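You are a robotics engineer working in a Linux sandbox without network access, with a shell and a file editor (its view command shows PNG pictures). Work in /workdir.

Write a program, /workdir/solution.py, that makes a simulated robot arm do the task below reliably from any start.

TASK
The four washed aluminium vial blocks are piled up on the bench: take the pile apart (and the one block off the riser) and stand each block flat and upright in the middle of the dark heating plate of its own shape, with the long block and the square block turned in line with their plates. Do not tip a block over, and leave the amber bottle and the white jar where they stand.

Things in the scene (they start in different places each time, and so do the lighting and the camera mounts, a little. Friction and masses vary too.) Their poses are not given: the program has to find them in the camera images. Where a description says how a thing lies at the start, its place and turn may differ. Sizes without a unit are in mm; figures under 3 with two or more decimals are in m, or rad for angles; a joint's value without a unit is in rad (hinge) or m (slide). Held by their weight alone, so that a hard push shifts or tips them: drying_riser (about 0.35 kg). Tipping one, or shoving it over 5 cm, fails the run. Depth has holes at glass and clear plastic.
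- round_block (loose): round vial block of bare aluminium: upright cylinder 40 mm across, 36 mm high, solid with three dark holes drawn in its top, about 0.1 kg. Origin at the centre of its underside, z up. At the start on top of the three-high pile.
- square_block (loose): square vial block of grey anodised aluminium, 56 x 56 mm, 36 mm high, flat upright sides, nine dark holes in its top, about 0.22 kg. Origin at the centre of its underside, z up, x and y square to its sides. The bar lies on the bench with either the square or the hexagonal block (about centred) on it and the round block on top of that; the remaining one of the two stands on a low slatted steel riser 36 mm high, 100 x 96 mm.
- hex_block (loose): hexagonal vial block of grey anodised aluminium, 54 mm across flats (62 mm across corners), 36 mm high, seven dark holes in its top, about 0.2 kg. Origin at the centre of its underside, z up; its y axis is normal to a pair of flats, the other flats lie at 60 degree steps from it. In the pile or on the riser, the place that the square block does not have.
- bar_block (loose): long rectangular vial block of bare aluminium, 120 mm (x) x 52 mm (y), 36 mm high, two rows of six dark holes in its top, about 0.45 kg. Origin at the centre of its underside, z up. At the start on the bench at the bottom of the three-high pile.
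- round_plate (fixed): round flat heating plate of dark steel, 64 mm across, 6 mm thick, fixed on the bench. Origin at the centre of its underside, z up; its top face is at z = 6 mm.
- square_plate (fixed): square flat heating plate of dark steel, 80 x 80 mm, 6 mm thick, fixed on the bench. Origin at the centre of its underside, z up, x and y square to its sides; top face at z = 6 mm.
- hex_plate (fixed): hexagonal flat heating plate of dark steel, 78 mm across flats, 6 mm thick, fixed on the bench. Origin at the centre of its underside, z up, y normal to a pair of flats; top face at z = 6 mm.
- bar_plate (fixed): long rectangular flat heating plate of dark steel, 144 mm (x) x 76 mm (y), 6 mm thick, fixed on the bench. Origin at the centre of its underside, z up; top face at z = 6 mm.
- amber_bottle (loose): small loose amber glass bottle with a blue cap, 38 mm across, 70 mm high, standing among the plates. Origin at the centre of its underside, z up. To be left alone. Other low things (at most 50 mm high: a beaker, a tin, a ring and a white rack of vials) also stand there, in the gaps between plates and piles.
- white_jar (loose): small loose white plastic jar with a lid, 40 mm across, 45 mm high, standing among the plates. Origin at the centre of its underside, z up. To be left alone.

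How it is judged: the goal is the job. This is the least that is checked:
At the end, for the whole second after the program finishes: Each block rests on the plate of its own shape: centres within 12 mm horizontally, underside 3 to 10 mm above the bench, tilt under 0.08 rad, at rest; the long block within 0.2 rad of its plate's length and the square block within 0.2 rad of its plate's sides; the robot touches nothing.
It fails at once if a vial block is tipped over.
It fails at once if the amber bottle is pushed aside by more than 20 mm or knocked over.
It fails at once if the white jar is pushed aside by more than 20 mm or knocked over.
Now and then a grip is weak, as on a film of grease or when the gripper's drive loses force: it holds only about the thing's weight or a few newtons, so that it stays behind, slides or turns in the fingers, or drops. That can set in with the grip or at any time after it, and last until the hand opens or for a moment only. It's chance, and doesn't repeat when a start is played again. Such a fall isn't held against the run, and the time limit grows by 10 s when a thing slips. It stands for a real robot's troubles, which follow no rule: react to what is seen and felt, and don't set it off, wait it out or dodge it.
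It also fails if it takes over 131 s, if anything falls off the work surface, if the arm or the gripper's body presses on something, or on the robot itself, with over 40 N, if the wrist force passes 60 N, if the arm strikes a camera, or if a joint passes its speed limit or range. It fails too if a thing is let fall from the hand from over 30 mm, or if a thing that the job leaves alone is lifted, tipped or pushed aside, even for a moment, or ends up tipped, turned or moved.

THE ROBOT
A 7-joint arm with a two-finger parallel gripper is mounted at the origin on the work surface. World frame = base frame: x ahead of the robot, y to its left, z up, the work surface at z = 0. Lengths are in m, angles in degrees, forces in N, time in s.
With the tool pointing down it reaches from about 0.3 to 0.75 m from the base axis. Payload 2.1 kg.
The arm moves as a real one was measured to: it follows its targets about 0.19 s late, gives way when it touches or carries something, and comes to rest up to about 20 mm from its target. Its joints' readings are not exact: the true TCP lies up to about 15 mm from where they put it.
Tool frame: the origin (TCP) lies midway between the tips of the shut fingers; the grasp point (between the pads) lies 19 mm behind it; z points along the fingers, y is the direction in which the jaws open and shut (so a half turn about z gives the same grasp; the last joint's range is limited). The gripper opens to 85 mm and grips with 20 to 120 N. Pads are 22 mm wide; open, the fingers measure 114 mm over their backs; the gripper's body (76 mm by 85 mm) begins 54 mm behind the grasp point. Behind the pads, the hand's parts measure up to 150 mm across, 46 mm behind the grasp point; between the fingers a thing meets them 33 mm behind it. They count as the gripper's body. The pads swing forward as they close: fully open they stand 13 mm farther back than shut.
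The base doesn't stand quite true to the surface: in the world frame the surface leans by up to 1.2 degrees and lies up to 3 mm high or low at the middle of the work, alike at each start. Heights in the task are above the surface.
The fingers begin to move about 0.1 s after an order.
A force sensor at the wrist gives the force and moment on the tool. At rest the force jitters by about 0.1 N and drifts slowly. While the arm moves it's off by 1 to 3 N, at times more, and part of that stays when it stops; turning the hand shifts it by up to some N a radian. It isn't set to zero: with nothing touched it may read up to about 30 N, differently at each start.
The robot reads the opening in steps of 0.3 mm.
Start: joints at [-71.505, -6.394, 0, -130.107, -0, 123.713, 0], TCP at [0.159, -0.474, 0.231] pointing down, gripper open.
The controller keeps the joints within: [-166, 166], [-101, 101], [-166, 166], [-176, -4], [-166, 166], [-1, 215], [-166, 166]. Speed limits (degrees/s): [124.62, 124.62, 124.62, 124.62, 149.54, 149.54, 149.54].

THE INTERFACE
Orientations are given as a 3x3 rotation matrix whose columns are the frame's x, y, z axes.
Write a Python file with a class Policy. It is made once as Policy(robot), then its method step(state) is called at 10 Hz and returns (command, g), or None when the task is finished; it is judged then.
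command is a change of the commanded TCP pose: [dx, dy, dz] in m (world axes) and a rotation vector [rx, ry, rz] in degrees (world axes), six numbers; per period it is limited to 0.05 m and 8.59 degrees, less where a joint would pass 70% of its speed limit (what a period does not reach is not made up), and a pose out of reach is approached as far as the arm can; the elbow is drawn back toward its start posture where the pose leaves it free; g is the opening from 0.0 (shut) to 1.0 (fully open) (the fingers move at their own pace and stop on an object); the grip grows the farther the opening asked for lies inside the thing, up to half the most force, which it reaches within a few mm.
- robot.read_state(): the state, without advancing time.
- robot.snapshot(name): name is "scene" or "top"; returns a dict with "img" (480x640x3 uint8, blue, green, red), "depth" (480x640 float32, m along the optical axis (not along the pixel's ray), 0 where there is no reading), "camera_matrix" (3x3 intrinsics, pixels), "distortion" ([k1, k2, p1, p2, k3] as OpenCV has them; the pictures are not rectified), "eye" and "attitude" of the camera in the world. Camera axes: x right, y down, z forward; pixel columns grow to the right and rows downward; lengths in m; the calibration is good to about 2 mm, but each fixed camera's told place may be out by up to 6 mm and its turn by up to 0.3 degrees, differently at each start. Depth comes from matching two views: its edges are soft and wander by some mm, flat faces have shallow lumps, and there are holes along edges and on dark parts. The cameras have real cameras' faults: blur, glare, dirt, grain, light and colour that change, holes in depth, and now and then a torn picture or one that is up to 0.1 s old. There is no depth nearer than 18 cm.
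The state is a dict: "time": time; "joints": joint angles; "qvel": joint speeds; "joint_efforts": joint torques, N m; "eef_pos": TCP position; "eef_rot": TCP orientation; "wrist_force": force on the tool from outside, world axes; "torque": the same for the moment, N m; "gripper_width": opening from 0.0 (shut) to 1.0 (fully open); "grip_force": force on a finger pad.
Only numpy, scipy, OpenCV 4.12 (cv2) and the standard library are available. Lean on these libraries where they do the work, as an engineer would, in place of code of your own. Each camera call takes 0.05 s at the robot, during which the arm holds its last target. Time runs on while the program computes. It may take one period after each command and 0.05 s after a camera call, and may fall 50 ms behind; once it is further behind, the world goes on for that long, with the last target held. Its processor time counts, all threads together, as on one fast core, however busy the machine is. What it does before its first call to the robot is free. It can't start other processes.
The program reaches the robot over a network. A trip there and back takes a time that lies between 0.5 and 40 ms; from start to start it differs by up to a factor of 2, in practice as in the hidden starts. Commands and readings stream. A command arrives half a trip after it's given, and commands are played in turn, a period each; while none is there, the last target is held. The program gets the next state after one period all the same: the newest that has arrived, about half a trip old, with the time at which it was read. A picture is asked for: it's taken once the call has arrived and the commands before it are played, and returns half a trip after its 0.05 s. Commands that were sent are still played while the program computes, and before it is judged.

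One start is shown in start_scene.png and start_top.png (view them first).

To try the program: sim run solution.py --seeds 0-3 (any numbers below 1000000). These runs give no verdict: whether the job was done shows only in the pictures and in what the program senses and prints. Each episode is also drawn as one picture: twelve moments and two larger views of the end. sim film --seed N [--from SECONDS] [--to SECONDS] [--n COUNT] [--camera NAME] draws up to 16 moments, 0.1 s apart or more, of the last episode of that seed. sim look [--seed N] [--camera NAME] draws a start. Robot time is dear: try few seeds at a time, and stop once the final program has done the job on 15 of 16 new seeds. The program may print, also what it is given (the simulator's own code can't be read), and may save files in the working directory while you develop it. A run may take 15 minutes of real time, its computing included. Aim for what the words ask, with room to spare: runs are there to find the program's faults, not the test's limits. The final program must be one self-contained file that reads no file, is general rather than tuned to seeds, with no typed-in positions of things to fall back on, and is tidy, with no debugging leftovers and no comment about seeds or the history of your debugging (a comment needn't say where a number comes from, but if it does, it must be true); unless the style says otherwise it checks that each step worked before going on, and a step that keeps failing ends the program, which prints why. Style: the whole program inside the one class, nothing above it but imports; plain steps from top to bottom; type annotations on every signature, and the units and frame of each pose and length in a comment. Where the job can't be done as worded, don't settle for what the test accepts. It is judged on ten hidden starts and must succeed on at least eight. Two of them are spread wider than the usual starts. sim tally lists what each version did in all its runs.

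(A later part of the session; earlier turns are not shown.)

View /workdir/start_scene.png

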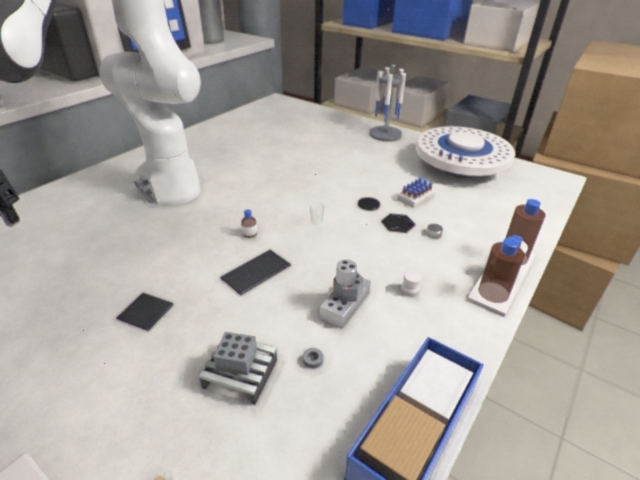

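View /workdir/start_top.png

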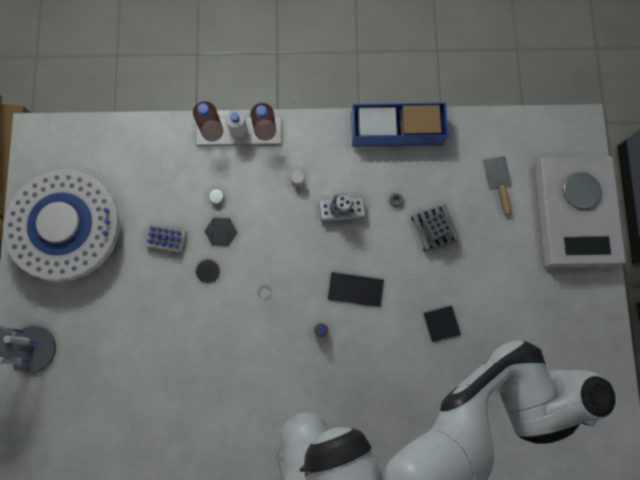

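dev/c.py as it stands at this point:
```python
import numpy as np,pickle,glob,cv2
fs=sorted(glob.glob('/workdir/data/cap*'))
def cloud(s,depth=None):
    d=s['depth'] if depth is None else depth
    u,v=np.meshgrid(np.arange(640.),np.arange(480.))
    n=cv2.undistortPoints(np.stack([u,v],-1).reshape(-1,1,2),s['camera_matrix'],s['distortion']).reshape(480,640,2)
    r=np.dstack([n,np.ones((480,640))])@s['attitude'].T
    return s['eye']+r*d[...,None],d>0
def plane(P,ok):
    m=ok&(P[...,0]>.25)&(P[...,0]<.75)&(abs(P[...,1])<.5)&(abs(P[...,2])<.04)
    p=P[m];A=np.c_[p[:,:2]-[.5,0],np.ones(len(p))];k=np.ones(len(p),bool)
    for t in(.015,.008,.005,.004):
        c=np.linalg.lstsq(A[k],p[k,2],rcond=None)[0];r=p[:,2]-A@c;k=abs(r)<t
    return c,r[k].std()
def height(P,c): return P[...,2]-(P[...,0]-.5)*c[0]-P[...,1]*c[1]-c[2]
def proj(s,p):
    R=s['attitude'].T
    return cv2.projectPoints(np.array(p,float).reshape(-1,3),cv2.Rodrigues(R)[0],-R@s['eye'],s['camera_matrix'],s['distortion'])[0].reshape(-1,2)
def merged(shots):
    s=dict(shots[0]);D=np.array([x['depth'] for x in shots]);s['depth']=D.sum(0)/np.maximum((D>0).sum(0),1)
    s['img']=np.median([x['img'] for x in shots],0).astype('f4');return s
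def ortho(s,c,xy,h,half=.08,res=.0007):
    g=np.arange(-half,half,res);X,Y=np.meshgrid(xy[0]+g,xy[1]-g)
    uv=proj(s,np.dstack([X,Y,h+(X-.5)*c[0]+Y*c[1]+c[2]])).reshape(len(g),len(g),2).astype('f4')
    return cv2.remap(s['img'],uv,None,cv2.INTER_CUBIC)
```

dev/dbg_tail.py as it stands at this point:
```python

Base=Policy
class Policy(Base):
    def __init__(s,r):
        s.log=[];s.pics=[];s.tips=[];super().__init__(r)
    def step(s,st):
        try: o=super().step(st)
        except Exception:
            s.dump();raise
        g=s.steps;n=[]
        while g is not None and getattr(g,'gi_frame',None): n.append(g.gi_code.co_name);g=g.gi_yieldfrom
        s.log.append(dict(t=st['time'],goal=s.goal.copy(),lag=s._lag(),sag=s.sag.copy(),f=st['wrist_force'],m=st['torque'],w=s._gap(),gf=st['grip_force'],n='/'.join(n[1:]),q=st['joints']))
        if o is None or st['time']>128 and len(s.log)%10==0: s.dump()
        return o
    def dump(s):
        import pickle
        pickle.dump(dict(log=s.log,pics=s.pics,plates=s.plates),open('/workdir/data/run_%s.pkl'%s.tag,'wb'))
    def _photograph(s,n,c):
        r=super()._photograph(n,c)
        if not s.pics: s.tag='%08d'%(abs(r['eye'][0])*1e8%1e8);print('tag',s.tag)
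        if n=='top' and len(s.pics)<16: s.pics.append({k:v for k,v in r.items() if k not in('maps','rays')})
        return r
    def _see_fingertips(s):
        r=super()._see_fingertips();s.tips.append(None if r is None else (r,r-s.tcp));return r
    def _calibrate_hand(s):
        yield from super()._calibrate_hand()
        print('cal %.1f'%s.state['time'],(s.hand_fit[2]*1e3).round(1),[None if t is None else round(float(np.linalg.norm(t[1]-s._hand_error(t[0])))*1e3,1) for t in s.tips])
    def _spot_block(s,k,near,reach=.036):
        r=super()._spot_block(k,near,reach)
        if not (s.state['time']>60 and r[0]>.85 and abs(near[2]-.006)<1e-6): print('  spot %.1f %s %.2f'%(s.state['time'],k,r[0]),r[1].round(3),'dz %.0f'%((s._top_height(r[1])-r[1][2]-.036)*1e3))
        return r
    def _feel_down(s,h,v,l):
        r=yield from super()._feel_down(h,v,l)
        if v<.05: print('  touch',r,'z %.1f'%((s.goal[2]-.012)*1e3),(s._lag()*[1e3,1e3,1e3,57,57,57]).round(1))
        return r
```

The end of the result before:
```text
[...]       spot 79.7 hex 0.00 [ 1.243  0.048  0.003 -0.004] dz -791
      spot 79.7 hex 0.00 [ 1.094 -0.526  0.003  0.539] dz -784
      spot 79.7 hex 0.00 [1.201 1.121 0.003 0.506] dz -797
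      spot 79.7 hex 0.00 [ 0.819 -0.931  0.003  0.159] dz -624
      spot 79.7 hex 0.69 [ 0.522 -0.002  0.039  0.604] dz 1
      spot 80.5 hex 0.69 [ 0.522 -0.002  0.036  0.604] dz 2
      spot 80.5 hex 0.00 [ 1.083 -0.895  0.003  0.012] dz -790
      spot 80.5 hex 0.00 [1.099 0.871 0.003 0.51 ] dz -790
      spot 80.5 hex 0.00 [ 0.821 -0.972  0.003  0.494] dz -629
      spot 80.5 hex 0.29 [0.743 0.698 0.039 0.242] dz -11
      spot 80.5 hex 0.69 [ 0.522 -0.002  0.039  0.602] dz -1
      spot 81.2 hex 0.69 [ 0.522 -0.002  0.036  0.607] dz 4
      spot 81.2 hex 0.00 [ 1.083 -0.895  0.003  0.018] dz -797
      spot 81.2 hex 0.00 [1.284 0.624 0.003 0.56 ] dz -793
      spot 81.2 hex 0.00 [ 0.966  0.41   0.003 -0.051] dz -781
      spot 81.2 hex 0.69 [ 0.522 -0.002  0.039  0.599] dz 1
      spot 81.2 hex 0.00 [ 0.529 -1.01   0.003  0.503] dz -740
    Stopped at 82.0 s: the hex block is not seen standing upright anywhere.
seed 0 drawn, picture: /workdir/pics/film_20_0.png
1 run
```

```bash
cd /workdir; cat > dev/l.py <<'E'
import pickle,sys,numpy as np
np.set_printoptions(precision=1,suppress=True,linewidth=200)
d=pickle.load(open('data/run_%s.pkl'%sys.argv[1],'rb'))
for l in d['log']:
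    if float(sys.argv[2])<=l['t']<=float(sys.argv[3]):
        print('%.1f'%l['t'],(l['goal']*[1e3,1e3,1e3,57.3]).round(),l['lag']*[1e3,1e3,1e3,57,57,57],l['f'],'%.1f %.0f'%(l['w']*1e3,l['gf']),l['n'].replace('_deliver/',''))
E
python3 dev/l.py 20033090 14 33
cat > dev/p.py <<'E'
import pickle,sys,numpy as np,cv2
exec(open('solution.py').read())
d=pickle.load(open('data/run_%s.pkl'%sys.argv[1],'rb'));x,y,z=map(float,sys.argv[2:5])
ims=[Policy._patch(c,c['grey'],np.array([x,y,z]),np.eye(3),.08,.0005) for c in d['pics'][:8]]
ims=[(i/np.percentile(i,99)*255).clip(0,255).astype('u1') for i in ims];ims+=[ims[0]*0]*8
cv2.imwrite('pics/p.png',np.vstack([np.hstack(ims[:4]),np.hstack(ims[4:8])]))
E
python3 dev/p.py 20033090 .534 0 .072
```

View /workdir/pics/p.png

View /workdir/pics/film_20_0.png

```text
14.1 [534.  -4. 132. -94.] [  2.4   2.6 -19.9   0.5   0.7  -1.1] [  6.7  13.1 -21.1] 66.0 0 _pick/_hoist
14.2 [534.  -4. 124. -94.] [  3.1   1.6 -25.4   0.5   0.4  -0.9] [  6.7  13.1 -20.6] 66.0 0 _pick/_hoist
14.3 [534.  -4. 120. -94.] [  5.    0.7 -23.8   0.6  -0.1  -0.7] [  6.7  12.1 -21. ] 66.0 0 _pick/_hoist
14.4 [534.  -4. 120. -94.] [  6.7   0.1 -15.5   0.6  -0.8  -0.5] [  6.4  12.8 -21.2] 66.0 0 _pick/_settle/_wait
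14.5 [534.  -4. 120. -94.] [ 6.5 -0.  -6.9  0.7 -1.1 -0.3] [  7.2  12.7 -21.4] 66.0 0 _pick/_settle/_wait
14.6 [534.  -4. 120. -94.] [ 6.4  0.2 -0.2  0.8 -1.3 -0.2] [  6.9  12.4 -21.8] 66.0 0 _pick/_settle/_wait
14.7 [534.  -4. 120. -94.] [ 6.   0.4  2.7  0.8 -1.5 -0.1] [  6.9  12.6 -21.9] 66.0 0 _pick/_settle
14.8 [534.  -4. 120. -94.] [ 5.4  0.4  2.8  0.8 -1.4 -0.1] [  6.8  12.9 -21.4] 66.0 0 _pick/_settle
14.9 [534.  -4. 120. -94.] [ 4.3  0.4  1.9  0.8 -1.3 -0.1] [  6.5  12.7 -21.9] 66.0 0 _pick/_settle
15.0 [534.  -4. 120. -94.] [ 2.9  0.4  0.9  0.7 -1.2 -0. ] [  6.6  12.7 -21.3] 66.0 0 _pick/_settle
15.1 [534.  -4. 120. -94.] [ 1.7  0.4 -0.1  0.7 -1.  -0. ] [  6.6  12.9 -21.5] 66.0 0 _pick/_feel_down/_feel_down
15.2 [534.  -4. 120. -94.] [ 0.7  0.3 -0.9  0.7 -0.9 -0. ] [  6.4  12.9 -21.5] 66.0 0 _pick/_feel_down/_feel_down
15.3 [534.  -4. 120. -94.] [ 0.1  0.2 -1.3  0.6 -0.9 -0. ] [  6.8  12.6 -21.5] 66.0 0 _pick/_feel_down/_feel_down
15.4 [534.  -4. 113. -94.] [-0.1  0.2 -8.5  0.6 -0.8  0. ] [  6.6  12.8 -21.7] 66.0 0 _pick/_feel_down/_feel_down
15.5 [534.  -4. 106. -94.] [ -0.1   0.1 -15.4   0.5  -0.8   0. ] [  6.7  12.5 -21.7] 66.0 0 _pick/_feel_down/_feel_down
15.6 [534.  -4.  99. -94.] [ -0.8  -0.  -21.9   0.5  -0.7   0.1] [  6.9  12.5 -21.1] 66.0 0 _pick/_feel_down/_feel_down
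15.7 [534.  -4.  92. -94.] [ -2.1  -0.1 -25.9   0.4  -0.6   0.1] [  7.3  12.7 -21.3] 66.0 0 _pick/_feel_down/_feel_down
15.8 [534.  -4.  85. -94.] [ -3.4  -0.2 -27.1   0.4  -0.5   0.2] [  7.1  12.6 -21.1] 66.0 0 _pick/_feel_down/_feel_down
15.9 [534.  -4.  78. -94.] [ -4.4  -0.2 -26.6   0.4  -0.5   0.2] [  7.2  13.2 -21.6] 66.0 0 _pick/_feel_down/_feel_down
16.0 [534.  -4.  78. -94.] [ -4.9  -0.2 -18.6   0.4  -0.5   0.3] [  7.1  13.  -21.8] 66.0 0 _pick/_feel_down/_feel_down
16.1 [534.  -4.  78. -94.] [ -4.6  -0.1 -10.6   0.4  -0.5   0.3] [  7.4  12.4 -21.6] 66.0 0 _pick/_feel_down/_feel_down
16.2 [534.  -4.  78. -94.] [-3.7 -0.1 -4.1  0.4 -0.6  0.3] [  6.8  12.5 -22. ] 66.0 0 _pick/_move_fingers/_wait
16.3 [534.  -4.  78. -94.] [-2.7 -0.1 -0.8  0.4 -0.7  0.3] [  6.9  12.3 -21.7] 66.0 0 _pick/_move_fingers/_wait
16.4 [534.  -4.  78. -94.] [-2.4 -0.1 -0.4  0.4 -0.7  0.3] [  6.7  12.6 -21.3] 55.5 0 _pick/_move_fingers/_wait
16.5 [534.  -4.  78. -94.] [-2.5 -0.1 -0.3  0.3 -0.7  0.3] [  6.5  12.7 -21. ] 40.4 2 _pick/_move_fingers/_wait
16.6 [534.  -4.  78. -94.] [-3.4 -0.1 -1.6  0.3 -0.5  0.4] [  7.   12.9 -22.8] 38.7 60 _pick/_move_fingers/_wait
16.7 [534.  -4.  80. -94.] [-2.4 -0.3  0.7  0.3 -0.6  0.4] [  6.6  12.6 -20.4] 38.7 60 _place/_hoist
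16.8 [534.  -4.  83. -94.] [-2.5 -0.2  3.9  0.2 -0.6  0.4] [  6.4  12.5 -20.7] 38.7 60 _place/_hoist
16.9 [534.  -4.  88. -94.] [-2.5 -0.2  8.7  0.2 -0.6  0.4] [  6.6  12.8 -20.2] 38.7 60 _place/_hoist
17.0 [534.  -4.  94. -94.] [-2.5 -0.2 15.   0.2 -0.5  0.4] [  6.6  12.5 -21.5] 38.7 60 _place/_hoist
17.1 [534.  -4. 102. -94.] [-2.6 -0.3 22.9  0.2 -0.5  0.4] [  6.8  12.5 -23.2] 38.7 60 _place/_hoist
17.2 [534.  -4. 108. -94.] [-3.2 -0.5 27.8  0.1 -0.4  0.4] [  6.7  12.8 -23. ] 38.7 60 _place/_hoist
17.3 [534.  -4. 113. -94.] [-5.1 -0.8 28.4  0.1  0.1  0.4] [  6.7  12.6 -23.3] 38.7 60 _place/_hoist
17.4 [534.  -4. 116. -94.] [-7.5 -1.  25.   0.   0.7  0.4] [  7.   12.6 -23.4] 38.7 60 _place/_hoist
17.5 [534.  -4. 118. -94.] [-8.1 -1.  19.5 -0.   0.9  0.4] [  7.1  12.4 -23.1] 38.7 60 _place/_hoist
17.6 [534.  -4. 118. -94.] [-7.5 -1.1 13.1 -0.1  1.   0.4] [  6.8  13.7 -23.5] 38.7 60 _place/_wait
17.7 [534.  -4. 118. -94.] [-6.1 -1.   8.6 -0.1  1.   0.4] [  6.5  12.8 -22.5] 38.7 60 _place/_wait
17.8 [534.  -4. 118. -94.] [-4.4 -1.   6.3 -0.2  1.   0.5] [  6.5  12.8 -22.7] 38.7 60 _place
17.9 [536.  -7. 118. -94.] [-1.  -4.2  5.8 -0.2  1.  -0.3] [  6.9  12.8 -22.7] 38.7 60 _place
18.0 [540. -13. 118. -96.] [  4.  -10.7   6.2  -0.2   1.   -1.9] [  6.9  12.8 -22.8] 38.7 60 _place
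18.1 [547. -23. 118. -98.] [ 10.3 -19.9   6.3  -0.1   1.   -4.1] [  6.9  13.5 -22.4] 38.7 60 _place
18.2 [ 555.  -37.  118. -101.] [ 18.3 -30.6   6.4  -0.1   1.   -7. ] [  7.   13.4 -23.1] 38.7 60 _place
18.3 [ 564.  -54.  118. -105.] [ 27.5 -42.1   6.1  -0.1   1.   -9.9] [  6.5  13.3 -23.6] 38.7 60 _place
18.4 [ 575.  -75.  118. -110.] [ 35.8 -54.2   4.2   0.    1.2 -12.5] [  6.5  13.3 -22. ] 38.7 60 _place
18.5 [ 585.  -98.  108. -115.] [ 40.6 -62.9  -8.7   0.1   1.3 -14.2] [  6.5  13.6 -23.6] 38.7 60 _place
18.6 [ 594. -121.   98. -119.] [ 42.  -68.6 -21.1   0.2   1.4 -15.1] [  6.   14.  -21.8] 38.7 60 _place
18.7 [ 602. -145.   96. -124.] [ 40.8 -71.6 -23.    0.2   1.5 -15.4] [  7.   12.5 -22.5] 38.7 60 _place
18.8 [ 609. -169.   96. -129.] [ 38.7 -73.4 -17.6   0.2   1.6 -15.5] [  6.9  12.2 -21.4] 38.7 60 _place
18.9 [ 615. -195.   96. -134.] [ 36.7 -75.   -8.9   0.2   1.4 -15.5] [  6.6  14.  -23.7] 38.7 60 _place
19.0 [ 620. -220.   96. -138.] [ 34.3 -76.7  -1.5   0.2   1.1 -15.5] [  6.8  13.  -24.2] 38.7 60 _place
19.1 [ 623. -242.   96. -142.] [ 30.6 -74.3   2.1   0.2   0.9 -14.7] [  6.   12.2 -23.7] 38.7 60 _place
19.2 [ 626. -260.   96. -145.] [ 26.4 -67.2   2.5   0.2   0.8 -13.1] [  7.2  11.9 -22.6] 38.7 60 _place
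19.3 [ 627. -274.   96. -148.] [ 22.7 -55.9   1.5   0.2   0.7 -11. ] [  6.1  11.9 -23.1] 38.7 60 _place
19.4 [ 628. -283.   86. -149.] [ 19.9 -42.3  -9.3   0.2   0.7  -8.7] [  7.3  11.4 -23.5] 38.7 60 _place
19.5 [ 628. -288.   77. -150.] [ 17.7 -28.1 -18.2   0.2   0.7  -6.4] [  6.4  11.1 -22.8] 38.7 60 _place
19.6 [ 628. -288.   77. -150.] [ 15.7 -14.  -16.1   0.1   0.7  -4. ] [  7.6  11.  -21.9] 38.7 60 _place/_wait
19.7 [ 628. -288.   77. -150.] [14.9 -4.5 -9.9  0.2  0.6 -2.4] [  7.2  11.7 -22.9] 38.7 60 _place/_wait
19.8 [ 628. -288.   73. -150.] [15.5  0.3 -5.2  0.1  0.2 -1.5] [  7.2  11.  -23. ] 38.7 60 _place/_hoist
19.9 [ 628. -288.   66. -150.] [14.9  0.7 -6.8  0.  -0.1 -1.2] [  6.7  11.  -23.6] 38.7 60 _place/_hoist
20.0 [ 628. -288.   55. -150.] [ 12.5  -0.9 -15.6  -0.1  -0.   -0.9] [  7.1  11.4 -22.7] 38.7 60 _place/_hoist
20.1 [ 628. -288.   48. -150.] [  9.   -2.7 -21.5  -0.3   0.1  -0.6] [  7.5  11.9 -22.7] 38.7 60 _place/_hoist
20.2 [ 628. -288.   44. -150.] [  6.1  -4.5 -21.1  -0.5   0.1  -0.3] [  7.4  11.6 -21.8] 38.7 60 _place/_hoist
20.3 [ 628. -288.   44. -150.] [  4.5  -5.7 -13.5  -0.8  -0.2  -0. ] [  7.4  11.6 -22.4] 38.7 60 _place/_settle/_wait
20.4 [ 628. -288.   44. -150.] [ 3.5 -6.  -5.  -1.  -0.5  0.1] [  7.1  11.5 -22.6] 38.7 60 _place/_settle/_wait
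20.5 [ 628. -288.   44. -150.] [ 2.5 -5.5  1.4 -1.2 -0.7  0.3] [  7.1  11.7 -23.3] 38.7 60 _place/_settle/_wait
20.6 [ 628. -288.   44. -150.] [ 1.4 -4.7  4.2 -1.3 -0.7  0.4] [  7.3  11.9 -23.2] 38.7 60 _place/_settle
20.7 [ 628. -288.   44. -150.] [ 0.4 -4.   4.3 -1.3 -0.6  0.4] [  7.5  12.  -23.2] 38.7 60 _place/_settle
20.8 [ 628. -288.   44. -150.] [-0.7 -3.2  3.2 -1.2 -0.5  0.4] [  7.   12.1 -22.8] 38.7 60 _place/_settle
20.9 [ 628. -288.   44. -150.] [-1.6 -2.2  2.2 -1.1 -0.4  0.3] [  7.2  12.1 -22.9] 38.7 60 _place/_settle
21.0 [ 628. -288.   44. -150.] [-2.2 -1.1  1.4 -1.  -0.3  0.2] [  7.4  11.8 -23. ] 38.7 60 _place/_settle
21.1 [ 628. -288.   44. -150.] [-2.2 -0.1  1.  -0.9 -0.3  0.2] [  7.3  11.9 -22.7] 38.7 60 _place/_settle
21.2 [ 628. -288.   44. -150.] [-2.   0.7  1.  -0.9 -0.3  0.1] [  7.3  12.1 -22.6] 38.7 60 _place/_settle
21.3 [ 628. -288.   44. -150.] [-1.6  1.2  1.2 -0.8 -0.4  0. ] [  7.4  12.2 -22.6] 38.7 60 _place/_settle
21.4 [ 628. -288.   44. -150.] [-1.5  1.4  1.3 -0.8 -0.4 -0. ] [  7.2  12.2 -22.7] 38.7 60 _place/_settle
21.5 [ 628. -288.   44. -150.] [-1.4  1.4  1.4 -0.8 -0.5 -0. ] [  7.1  12.  -22.8] 38.7 60 _place/_settle
21.6 [ 628. -288.   44. -150.] [-1.4  1.3  1.5 -0.7 -0.5 -0. ] [  7.5  12.4 -22.9] 38.7 60 _place/_settle
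21.7 [ 628. -288.   44. -150.] [-1.7  1.1  1.5 -0.7 -0.5 -0. ] [  7.4  12.3 -23. ] 38.7 60 _place/_settle
21.8 [ 628. -288.   44. -150.] [-2.   1.1  1.5 -0.6 -0.4 -0. ] [  7.5  12.5 -22.7] 38.7 60 _place/_feel_down/_feel_down
21.9 [ 628. -288.   44. -150.] [-2.3  1.1  1.5 -0.5 -0.4 -0. ] [  7.5  12.1 -22.5] 38.7 60 _place/_feel_down/_feel_down
22.0 [ 628. -288.   44. -150.] [-2.6  1.2  1.5 -0.5 -0.4 -0. ] [  7.3  12.1 -22.7] 38.7 60 _place/_feel_down/_feel_down
22.1 [ 628. -288.   41. -150.] [-2.9  1.2 -1.6 -0.4 -0.3 -0. ] [  7.5  12.1 -22.5] 38.7 60 _place/_feel_down/_feel_down
22.2 [ 628. -288.   38. -150.] [-3.1  1.4 -4.6 -0.4 -0.3  0. ] [  7.1  12.1 -22.8] 38.7 60 _place/_feel_down/_feel_down
22.3 [ 628. -288.   35. -150.] [-3.4  1.5 -7.5 -0.3 -0.2  0. ] [  7.3  12.2 -22.4] 38.7 60 _place/_feel_down/_feel_down
22.4 [ 628. -288.   32. -150.] [-3.2  1.5 -9.7 -0.3 -0.2  0. ] [  7.4  12.6 -22.3] 38.7 60 _place/_feel_down/_feel_down
22.5 [ 628. -288.   29. -150.] [ -2.4   1.3 -10.8  -0.3  -0.1   0. ] [  7.1  12.1 -22.7] 38.7 60 _place/_feel_down/_feel_down
22.6 [ 628. -288.   26. -150.] [ -1.2   0.7 -11.2  -0.3  -0.1   0. ] [  7.3  11.8 -22.4] 38.7 60 _place/_feel_down/_feel_down
22.7 [ 628. -288.   23. -150.] [  0.2   0.1 -11.6  -0.3  -0.1   0. ] [  7.2  11.7 -22.6] 38.7 60 _place/_feel_down/_feel_down
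22.8 [ 628. -288.   20. -150.] [  1.3  -0.6 -12.3  -0.2  -0.1   0. ] [  7.2  11.9 -22.4] 38.7 60 _place/_feel_down/_feel_down
22.9 [ 628. -288.   17. -150.] [  2.4  -1.2 -13.2  -0.2  -0.1   0. ] [  7.8  12.5 -22.6] 38.7 60 _place/_feel_down/_feel_down
23.0 [ 628. -288.   14. -150.] [  3.   -1.5 -14.3  -0.2  -0.1  -0. ] [  6.8  11.7 -22.7] 38.7 60 _place/_feel_down/_feel_down
23.1 [ 628. -288.   11. -150.] [  3.1  -1.7 -15.   -0.2  -0.1  -0. ] [  6.8  11.8 -22.1] 38.7 60 _place/_feel_down/_feel_down
23.2 [ 628. -288.    8. -150.] [  3.2  -1.6 -15.2  -0.2  -0.1  -0. ] [  7.   12.2 -22.7] 38.7 60 _place/_feel_down/_feel_down
23.3 [ 628. -288.    5. -150.] [  3.3  -1.7 -14.9  -0.2  -0.1  -0. ] [  7.1  11.9 -22.7] 38.7 60 _place/_feel_down/_feel_down
23.4 [ 628. -288.    2. -150.] [  3.5  -1.7 -14.6  -0.2  -0.1  -0. ] [  7.5  12.2 -22.3] 38.7 60 _place/_feel_down/_feel_down
23.5 [ 628. -288.    2. -150.] [  3.2  -1.4 -13.2  -0.1  -0.1  -0. ] [  6.   12.3 -18.9] 38.7 60 _place/_feel_down/_feel_down
23.6 [ 628. -288.    2. -150.] [  2.9  -1.4 -13.2  -0.1  -0.   -0. ] [  6.6  12.4 -18.4] 38.7 60 _place/_feel_down/_feel_down
23.7 [ 628. -288.    2. -150.] [  2.9  -1.3 -13.1  -0.1   0.   -0. ] [  6.2  12.3 -18.6] 38.7 60 _place/_move_fingers/_wait
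23.8 [ 628. -288.    2. -150.] [  2.8  -1.3 -13.1  -0.1   0.   -0. ] [  6.3  12.3 -18.3] 38.7 60 _place/_move_fingers/_wait
23.9 [ 628. -288.    2. -150.] [  2.9  -1.3 -12.   -0.1   0.   -0. ] [  7.1  12.1 -21.2] 49.4 0 _place/_move_fingers/_wait
24.0 [ 628. -288.    2. -150.] [ 3.2 -1.5 -9.4 -0.1 -0.  -0. ] [  7.4  12.  -21.7] 59.9 0 _place/_move_fingers/_wait
24.1 [ 628. -288.    5. -150.] [ 3.4 -1.6 -4.3 -0.1 -0.1 -0. ] [  7.   12.2 -21.9] 59.9 0 _hoist
24.2 [ 628. -288.   12. -150.] [ 3.4 -1.6  2.5 -0.1 -0.1 -0. ] [  6.9  12.1 -20.8] 59.9 0 _hoist
24.3 [ 628. -288.   21. -150.] [ 3.2 -1.5 11.9 -0.1 -0.  -0. ] [  7.3  12.  -21.5] 59.9 0 _hoist
24.4 [ 628. -288.   34. -150.] [ 2.1 -1.  23.7 -0.   0.1 -0. ] [  6.9  12.2 -21.6] 59.9 0 _hoist
24.5 [ 628. -288.   50. -150.] [-0.5  0.2 36.9  0.1  0.4 -0. ] [  6.8  11.8 -21.9] 59.9 0 _hoist
24.6 [ 628. -288.   69. -150.] [-3.9  1.8 50.1  0.4  0.9 -0. ] [  7.5  12.2 -21.9] 59.9 0 _hoist
24.7 [ 628. -288.   88. -150.] [-7.   3.1 58.9  0.6  1.4 -0. ] [  6.7  12.4 -22.4] 59.9 0 _hoist
24.8 [ 628. -288.  107. -150.] [-8.5  3.6 63.   0.6  1.5 -0. ] [  6.6  11.5 -22.7] 59.9 0 _hoist
24.9 [ 628. -288.  123. -150.] [-9.3  3.9 59.6  0.6  1.6 -0. ] [  7.1  12.1 -22.3] 59.9 0 _hoist
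25.0 [ 628. -288.  136. -150.] [-9.6  3.8 51.   0.6  1.6 -0. ] [  6.7  12.3 -21.6] 59.9 0 _hoist
25.1 [ 628. -288.  145. -150.] [-9.5  3.6 39.7  0.6  1.6 -0. ] [  8.   12.1 -21.4] 59.9 0 _hoist
25.2 [ 628. -288.  152. -150.] [-9.   3.4 28.   0.5  1.7 -0. ] [  7.3  11.6 -21. ] 59.9 0 _hoist
25.3 [ 628. -288.  155. -150.] [-8.4  3.  17.3  0.5  1.7 -0.1] [  7.4  11.1 -21. ] 59.9 0 _hoist
25.4 [ 622. -291.  155. -150.] [-13.8  -0.4   7.6   0.5   1.7  -0.5] [  7.1  11.9 -20.6] 59.9 0 _look/_swing
25.5 [ 610. -297.  155. -151.] [-25.2  -6.6   1.8   0.6   1.7  -1.4] [  7.5  12.2 -21.1] 59.9 0 _look/_swing
25.6 [ 593. -306.  155. -153.] [-42.1 -14.6  -0.8   0.6   1.7  -2.6] [  7.6  12.1 -21.7] 59.9 0 _look/_swing
25.7 [ 569. -316.  155. -154.] [-63.5 -21.5  -1.2   0.6   1.7  -3.9] [  7.8  12.5 -21.1] 59.9 0 _look/_swing
25.8 [ 540. -327.  155. -157.] [-84.8 -26.5  -0.1   0.5   1.4  -5.3] [  8.7  12.9 -20.6] 59.9 0 _look/_swing
25.9 [ 504. -339.  155. -159.] [-103.8  -28.4    1.4    0.2    0.7   -6.7] [  9.   12.1 -21.8] 59.9 0 _look/_swing
26.0 [ 469. -347.  155. -162.] [-116.2  -23.9    1.7    0.     0.1   -7.5] [  8.   12.3 -21. ] 59.9 0 _look/_swing
26.1 [ 434. -354.  155. -165.] [-122.7  -14.7    1.1    0.1   -0.2   -7.8] [  7.9  11.  -20.5] 59.9 0 _look/_swing
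26.2 [ 405. -357.  155. -167.] [-117.5   -3.2    0.4    0.2   -0.4   -7.3] [  8.1  11.2 -22.6] 59.9 0 _look/_swing
26.3 [ 382. -358.  155. -168.] [-103.4    6.9   -0.6    0.1   -0.6   -6.2] [  7.1  11.3 -21.8] 59.9 0 _look/_swing
26.4 [ 365. -359.  155. -170.] [-84.1  13.5  -1.6  -0.2  -0.6  -4.9] [  6.9   9.4 -21.1] 59.9 0 _look/_swing
26.5 [ 354. -359.  155. -171.] [-63.7  15.5  -2.6  -0.5  -0.5  -3.5] [  6.9  10.9 -21.1] 59.9 0 _look/_swing
26.6 [ 348. -359.  155. -171.] [-44.3  13.9  -3.4  -0.8  -0.4  -2.2] [  6.6  10.7 -21.7] 59.9 0 _look/_swing
26.7 [ 348. -359.  155. -171.] [-26.2  10.5  -4.   -1.   -0.2  -1.1] [  6.5  12.3 -21. ] 59.9 0 _look/_wait
26.8 [ 348. -359.  155. -171.] [-14.3   7.   -4.4  -1.1  -0.   -0.5] [  6.4  11.3 -21.7] 59.9 0 _look/_wait
26.9 [ 353. -355.  155. -170.] [-3.2  8.2 -4.7 -1.1  0.1  1.1] [  5.7  11.9 -21.6] 59.9 0 _pick/_swing
27.2 [ 362. -347.  155. -167.] [ 8.6 13.9 -4.4 -1.1  0.2  3.9] [  7.3  11.5 -21.7] 59.9 0 _pick/_swing
27.3 [ 376. -335.  155. -163.] [21.3 25.5 -4.4 -1.1  0.1  7.5] [  7.1  11.2 -21.9] 70.3 0 _pick/_swing
27.4 [ 393. -317.  155. -158.] [34.7 39.1 -4.5 -1.   0.1 11.9] [  6.2  11.  -21.8] 79.9 0 _pick/_swing
27.5 [ 414. -295.  155. -152.] [47.1 54.1 -4.7 -0.9  0.  16.4] [  6.2  10.9 -21.3] 79.9 0 _pick/_swing
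27.6 [ 437. -266.  155. -144.] [57.5 70.3 -5.  -0.9  0.  20.6] [  6.5  10.7 -21.9] 79.9 0 _pick/_swing
27.7 [ 458. -235.  155. -137.] [62.  82.7 -5.5 -0.8  0.1 23.3] [  6.8  11.3 -21.3] 79.9 0 _pick/_swing
27.8 [ 477. -202.  155. -129.] [61.3 90.8 -6.1 -0.7  0.1 24.7] [  6.6  11.7 -20.7] 79.9 0 _pick/_swing
27.9 [ 493. -168.  155. -121.] [56.9 94.8 -6.8 -0.6  0.2 25.2] [  7.   10.9 -21.4] 79.9 0 _pick/_swing
28.0 [ 507. -133.  155. -114.] [50.5 97.5 -7.6 -0.4  0.3 25.3] [  8.1  11.6 -22. ] 79.9 0 _pick/_swing
28.1 [ 519.  -96.  155. -106.] [ 43.5 100.5  -8.   -0.3   0.4  25.3] [  8.1  11.4 -20.3] 79.9 0 _pick/_swing
28.2 [ 526.  -65.  155. -100.] [35.1 97.8 -8.  -0.2  0.4 24.1] [  8.4  12.1 -22.1] 79.9 0 _pick/_swing
28.3 [531. -40. 155. -95.] [26.2 88.5 -7.9 -0.1  0.5 21.6] [  5.7  12.2 -22.1] 79.9 0 _pick/_swing
28.4 [534. -20. 155. -91.] [18.1 73.2 -7.7  0.   0.6 18.2] [  6.8  13.3 -20.9] 79.9 0 _pick/_swing
28.5 [535.  -7. 155. -88.] [11.8 54.6 -7.5  0.1  0.7 14.4] [  6.   12.5 -21.7] 79.9 0 _pick/_swing
28.6 [536.  -1. 155. -87.] [ 7.7 35.3 -7.4  0.2  0.7 10.5] [  6.7  13.  -22.2] 79.9 0 _pick/_swing
28.7 [536.  -1. 155. -87.] [ 5.2 16.5 -7.3  0.3  0.8  6.6] [  7.1  13.4 -20.8] 79.9 0 _pick/_wait
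28.8 [536.  -1. 155. -87.] [ 3.8  4.8 -7.3  0.4  0.8  4. ] [  6.7  13.5 -21.3] 79.9 0 _pick/_wait
28.9 [536.  -1. 152. -87.] [  3.2  -0.8 -10.1   0.4   0.8   2.6] [  6.7  13.4 -21.3] 79.9 0 _pick/_hoist
29.0 [536.  -1. 146. -87.] [  2.9  -2.  -15.7   0.4   0.8   2.1] [  6.9  13.1 -21.4] 79.9 0 _pick/_hoist
29.1 [536.  -1. 138. -87.] [  2.9  -0.9 -23.9   0.4   0.8   1.7] [  6.7  13.1 -21. ] 79.9 0 _pick/_hoist
29.2 [536.  -1. 127. -87.] [  3.3   0.6 -33.4   0.4   0.6   1.3] [  7.4  12.3 -20.8] 79.9 0 _pick/_hoist
29.3 [536.  -1. 112. -87.] [  2.9   1.7 -43.5   0.4   0.5   0.8] [  6.3  12.7 -20.9] 79.9 0 _pick/_hoist
29.4 [536.  -1. 101. -87.] [  1.4   2.1 -47.9   0.4   0.5   0.4] [  6.4  12.4 -20.5] 79.9 0 _pick/_hoist
29.5 [536.  -1.  93. -87.] [ -0.8   1.9 -46.2   0.3   0.5   0.1] [  6.3  13.2 -20.7] 79.9 0 _pick/_hoist
29.6 [536.  -1.  87. -87.] [ -2.9   1.3 -39.1   0.2   0.4  -0.2] [  6.9  13.1 -21.9] 79.9 0 _pick/_hoist
29.7 [536.  -1.  84. -87.] [ -4.1   0.6 -28.9   0.1   0.2  -0.4] [  7.1  12.8 -22.2] 79.9 0 _pick/_hoist
29.8 [536.  -1.  84. -87.] [ -4.5   0.  -18.    0.    0.   -0.5] [  6.6  13.6 -21.4] 79.9 0 _pick/_settle/_wait
29.9 [536.  -1.  84. -87.] [ -4.6  -0.3 -10.6  -0.1  -0.1  -0.5] [  7.   13.2 -22.1] 79.9 0 _pick/_settle/_wait
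30.0 [536.  -1.  84. -87.] [-4.4 -0.4 -7.1 -0.1 -0.2 -0.5] [  6.9  13.1 -22. ] 79.9 0 _pick/_settle/_wait
30.1 [536.  -1.  84. -87.] [-4.5 -0.3 -6.6  0.  -0.2 -0.5] [  6.9  12.9 -21. ] 79.9 0 _pick/_settle
30.2 [536.  -1.  84. -87.] [-4.6 -0.3 -6.5  0.1 -0.2 -0.6] [  6.8  12.9 -21.4] 79.9 0 _pick/_settle
30.3 [536.  -1.  84. -87.] [-4.7 -0.1 -6.5  0.1 -0.2 -0.6] [  6.8  13.2 -21.4] 79.9 0 _pick/_settle
30.4 [536.  -1.  84. -87.] [-4.7  0.2 -6.1  0.2 -0.2 -0.6] [  6.9  12.7 -21.5] 79.9 0 _pick/_settle
30.5 [536.  -1.  84. -87.] [-4.   0.6 -5.   0.3 -0.1 -0.6] [  7.   12.7 -21.2] 79.9 0 _pick/_settle
30.6 [536.  -1.  84. -87.] [-2.8  1.  -3.5  0.3 -0.1 -0.5] [  6.6  12.5 -21.3] 79.9 0 _pick/_settle
30.7 [536.  -1.  84. -87.] [-1.6  1.3 -1.8  0.4 -0.1 -0.5] [  6.9  12.6 -21.2] 79.9 0 _pick/_settle
30.8 [536.  -1.  84. -87.] [-0.5  1.4 -0.5  0.4 -0.1 -0.5] [  6.6  13.  -21.2] 79.9 0 _pick/_feel_down/_feel_down
30.9 [536.  -1.  84. -87.] [ 0.3  1.5  0.5  0.5 -0.1 -0.6] [  6.7  12.9 -21.4] 79.9 0 _pick/_feel_down/_feel_down
31.0 [536.  -1.  84. -87.] [ 0.7  1.6  1.1  0.5 -0.1 -0.6] [  6.6  12.6 -21. ] 79.9 0 _pick/_feel_down/_feel_down
31.1 [536.  -1.  77. -87.] [ 0.9  1.6 -5.7  0.6 -0.1 -0.6] [  6.7  12.7 -21.3] 79.9 0 _pick/_feel_down/_feel_down
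31.2 [536.  -1.  70. -87.] [  0.8   1.5 -12.7   0.6  -0.1  -0.6] [  6.8  13.  -21.4] 79.9 0 _pick/_feel_down/_feel_down
31.3 [536.  -1.  63. -87.] [  0.7   1.4 -19.1   0.6   0.   -0.6] [  6.9  13.1 -21.2] 79.9 0 _pick/_feel_down/_feel_down
31.4 [536.  -1.  56. -87.] [  0.8   1.2 -23.1   0.6   0.2  -0.7] [  6.7  12.9 -20.9] 79.9 0 _pick/_feel_down/_feel_down
31.5 [536.  -1.  49. -87.] [  1.3   1.  -24.3   0.6   0.2  -0.7] [  6.2  13.1 -20.7] 79.9 0 _pick/_feel_down/_feel_down
31.6 [536.  -1.  42. -87.] [  1.7   0.7 -23.8   0.5   0.2  -0.7] [  6.7  12.7 -21.2] 79.9 0 _pick/_feel_down/_feel_down
31.7 [536.  -1.  42. -87.] [  1.7   0.4 -16.    0.4   0.2  -0.5] [  7.   13.2 -21.5] 79.9 0 _pick/_feel_down/_feel_down
31.8 [536.  -1.  42. -87.] [ 1.7  0.1 -8.2  0.4  0.1 -0.4] [  6.6  13.4 -21.2] 79.9 0 _pick/_feel_down/_feel_down
31.9 [536.  -1.  42. -87.] [ 2.2 -0.1 -1.6  0.3  0.  -0.3] [  6.7  13.1 -21.8] 79.9 0 _pick/_move_fingers/_wait
32.0 [536.  -1.  42. -87.] [ 2.8 -0.3  2.   0.2 -0.1 -0.1] [  6.6  13.  -22.1] 79.9 0 _pick/_move_fingers/_wait
32.1 [536.  -1.  42. -87.] [ 2.9 -0.4  2.7  0.2 -0.1 -0. ] [  6.8  13.  -21. ] 69.8 0 _pick/_move_fingers/_wait
32.2 [536.  -1.  42. -87.] [ 0.8 -0.4  0.6  0.2  0.3  0. ] [  7.3  13.1 -21.7] 59.9 65 _pick/_move_fingers/_wait
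32.3 [536.  -1.  42. -87.] [ 1.  -0.5  1.   0.2  0.2  0.1] [  6.5  12.9 -24.2] 59.9 65 _pick/_move_fingers/_wait
32.4 [536.  -1.  42. -87.] [ 1.2 -0.6  1.5  0.2  0.2  0.1] [  6.6  12.8 -18.9] 59.9 65 _pick/_move_fingers/_wait
32.5 [536.  -1.  42. -87.] [ 1.4 -0.6  1.8  0.2  0.2  0.1] [  6.8  13.  -21.5] 70.3 0 _pick/_move_fingers/_wait
32.6 [536.  -1.  42. -87.] [ 1.4 -0.6  1.8  0.2  0.1  0.2] [  7.1  12.9 -21.2] 79.9 0 _pick/_move_fingers/_wait
32.7 [536.  -1.  45. -87.] [ 1.4 -0.6  5.   0.2  0.1  0.2] [  6.9  12.7 -21.8] 79.9 0 _hoist
32.8 [536.  -1.  51. -87.] [ 1.4 -0.7 11.2  0.2  0.1  0.2] [  6.7  12.7 -21.4] 79.9 0 _hoist
32.9 [536.  -1.  61. -87.] [ 1.4 -0.7 20.7  0.2  0.1  0.3] [  6.7  12.9 -21.4] 79.9 0 _hoist
33.0 [536.  -1.  73. -87.] [ 1.1 -0.9 33.   0.2  0.2  0.3] [  6.8  12.7 -22.2] 79.9 0 _hoist
```

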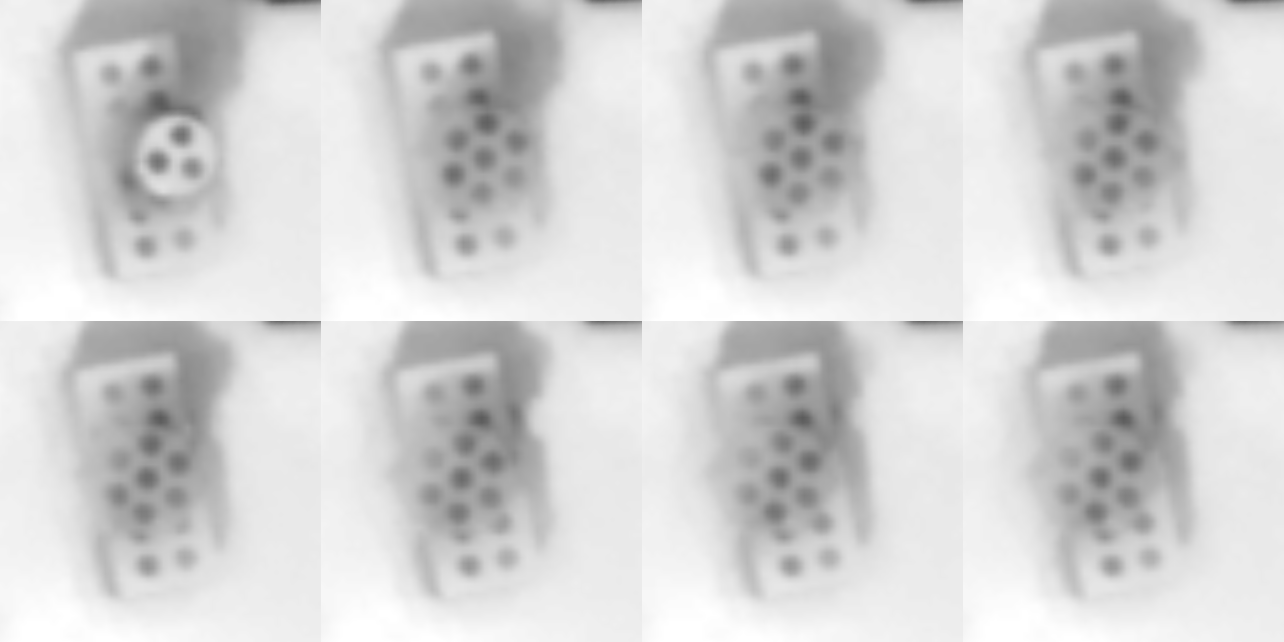

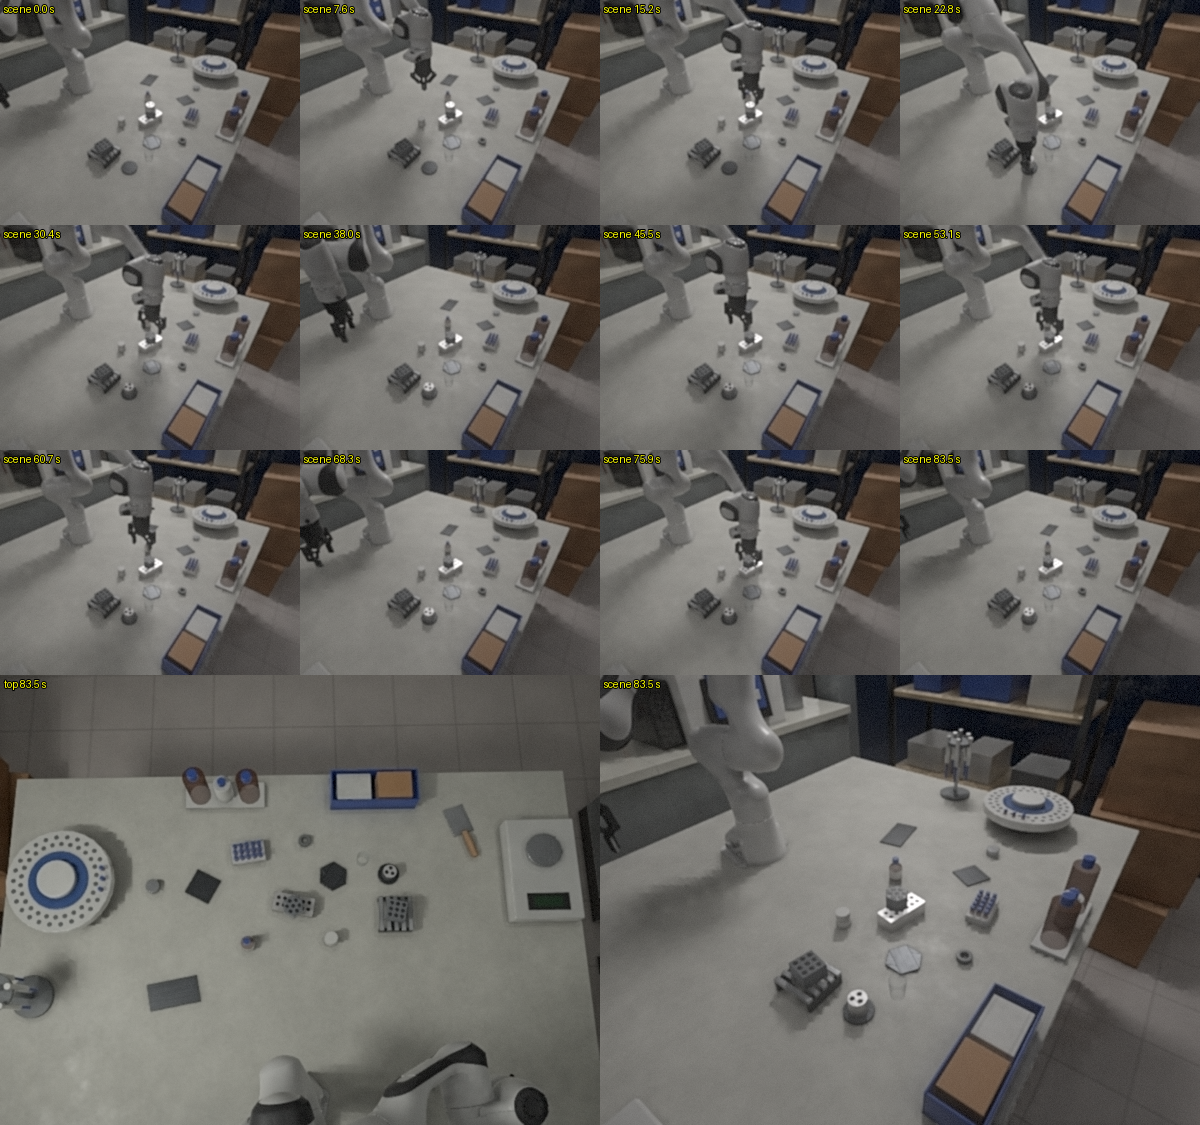

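```bash
cd /workdir; cat > dev/t5.py <<'E'
from c import *
exec(open('solution.py').read())
class Rb:
    def __init__(s,d): s.d=d;s.i=0
    def snapshot(s,n): s.i+=1;return s.d[n][s.i%len(s.d[n])]
    def read_state(s): return s.d['st']
r=[]
for f in fs:
    p=Policy(Rb(pickle.load(open(f,'rb'))))
    T=p._photograph('top',5);S=p._photograph('scene',5);p._level(T);p._level(S);p.relief=P=p._cloud(T)
    p._find_plates();o=p._find_piles();p._align_scene_camera()
    if o[2]=='hex':
        q=p.blocks['hex'];ims=[p._patch(c,c['grey'],q[:3]+[0,0,.036],p._axes(q[3]),.045,.00045) for c in(T,S)]
        r.append(np.vstack([cv2.normalize(i,None,0,255,cv2.NORM_MINMAX).astype('u1') for i in ims]))
cv2.imwrite('pics/p.png',np.hstack(r))
E
python3 dev/t5.py
```

View /workdir/pics/p.png

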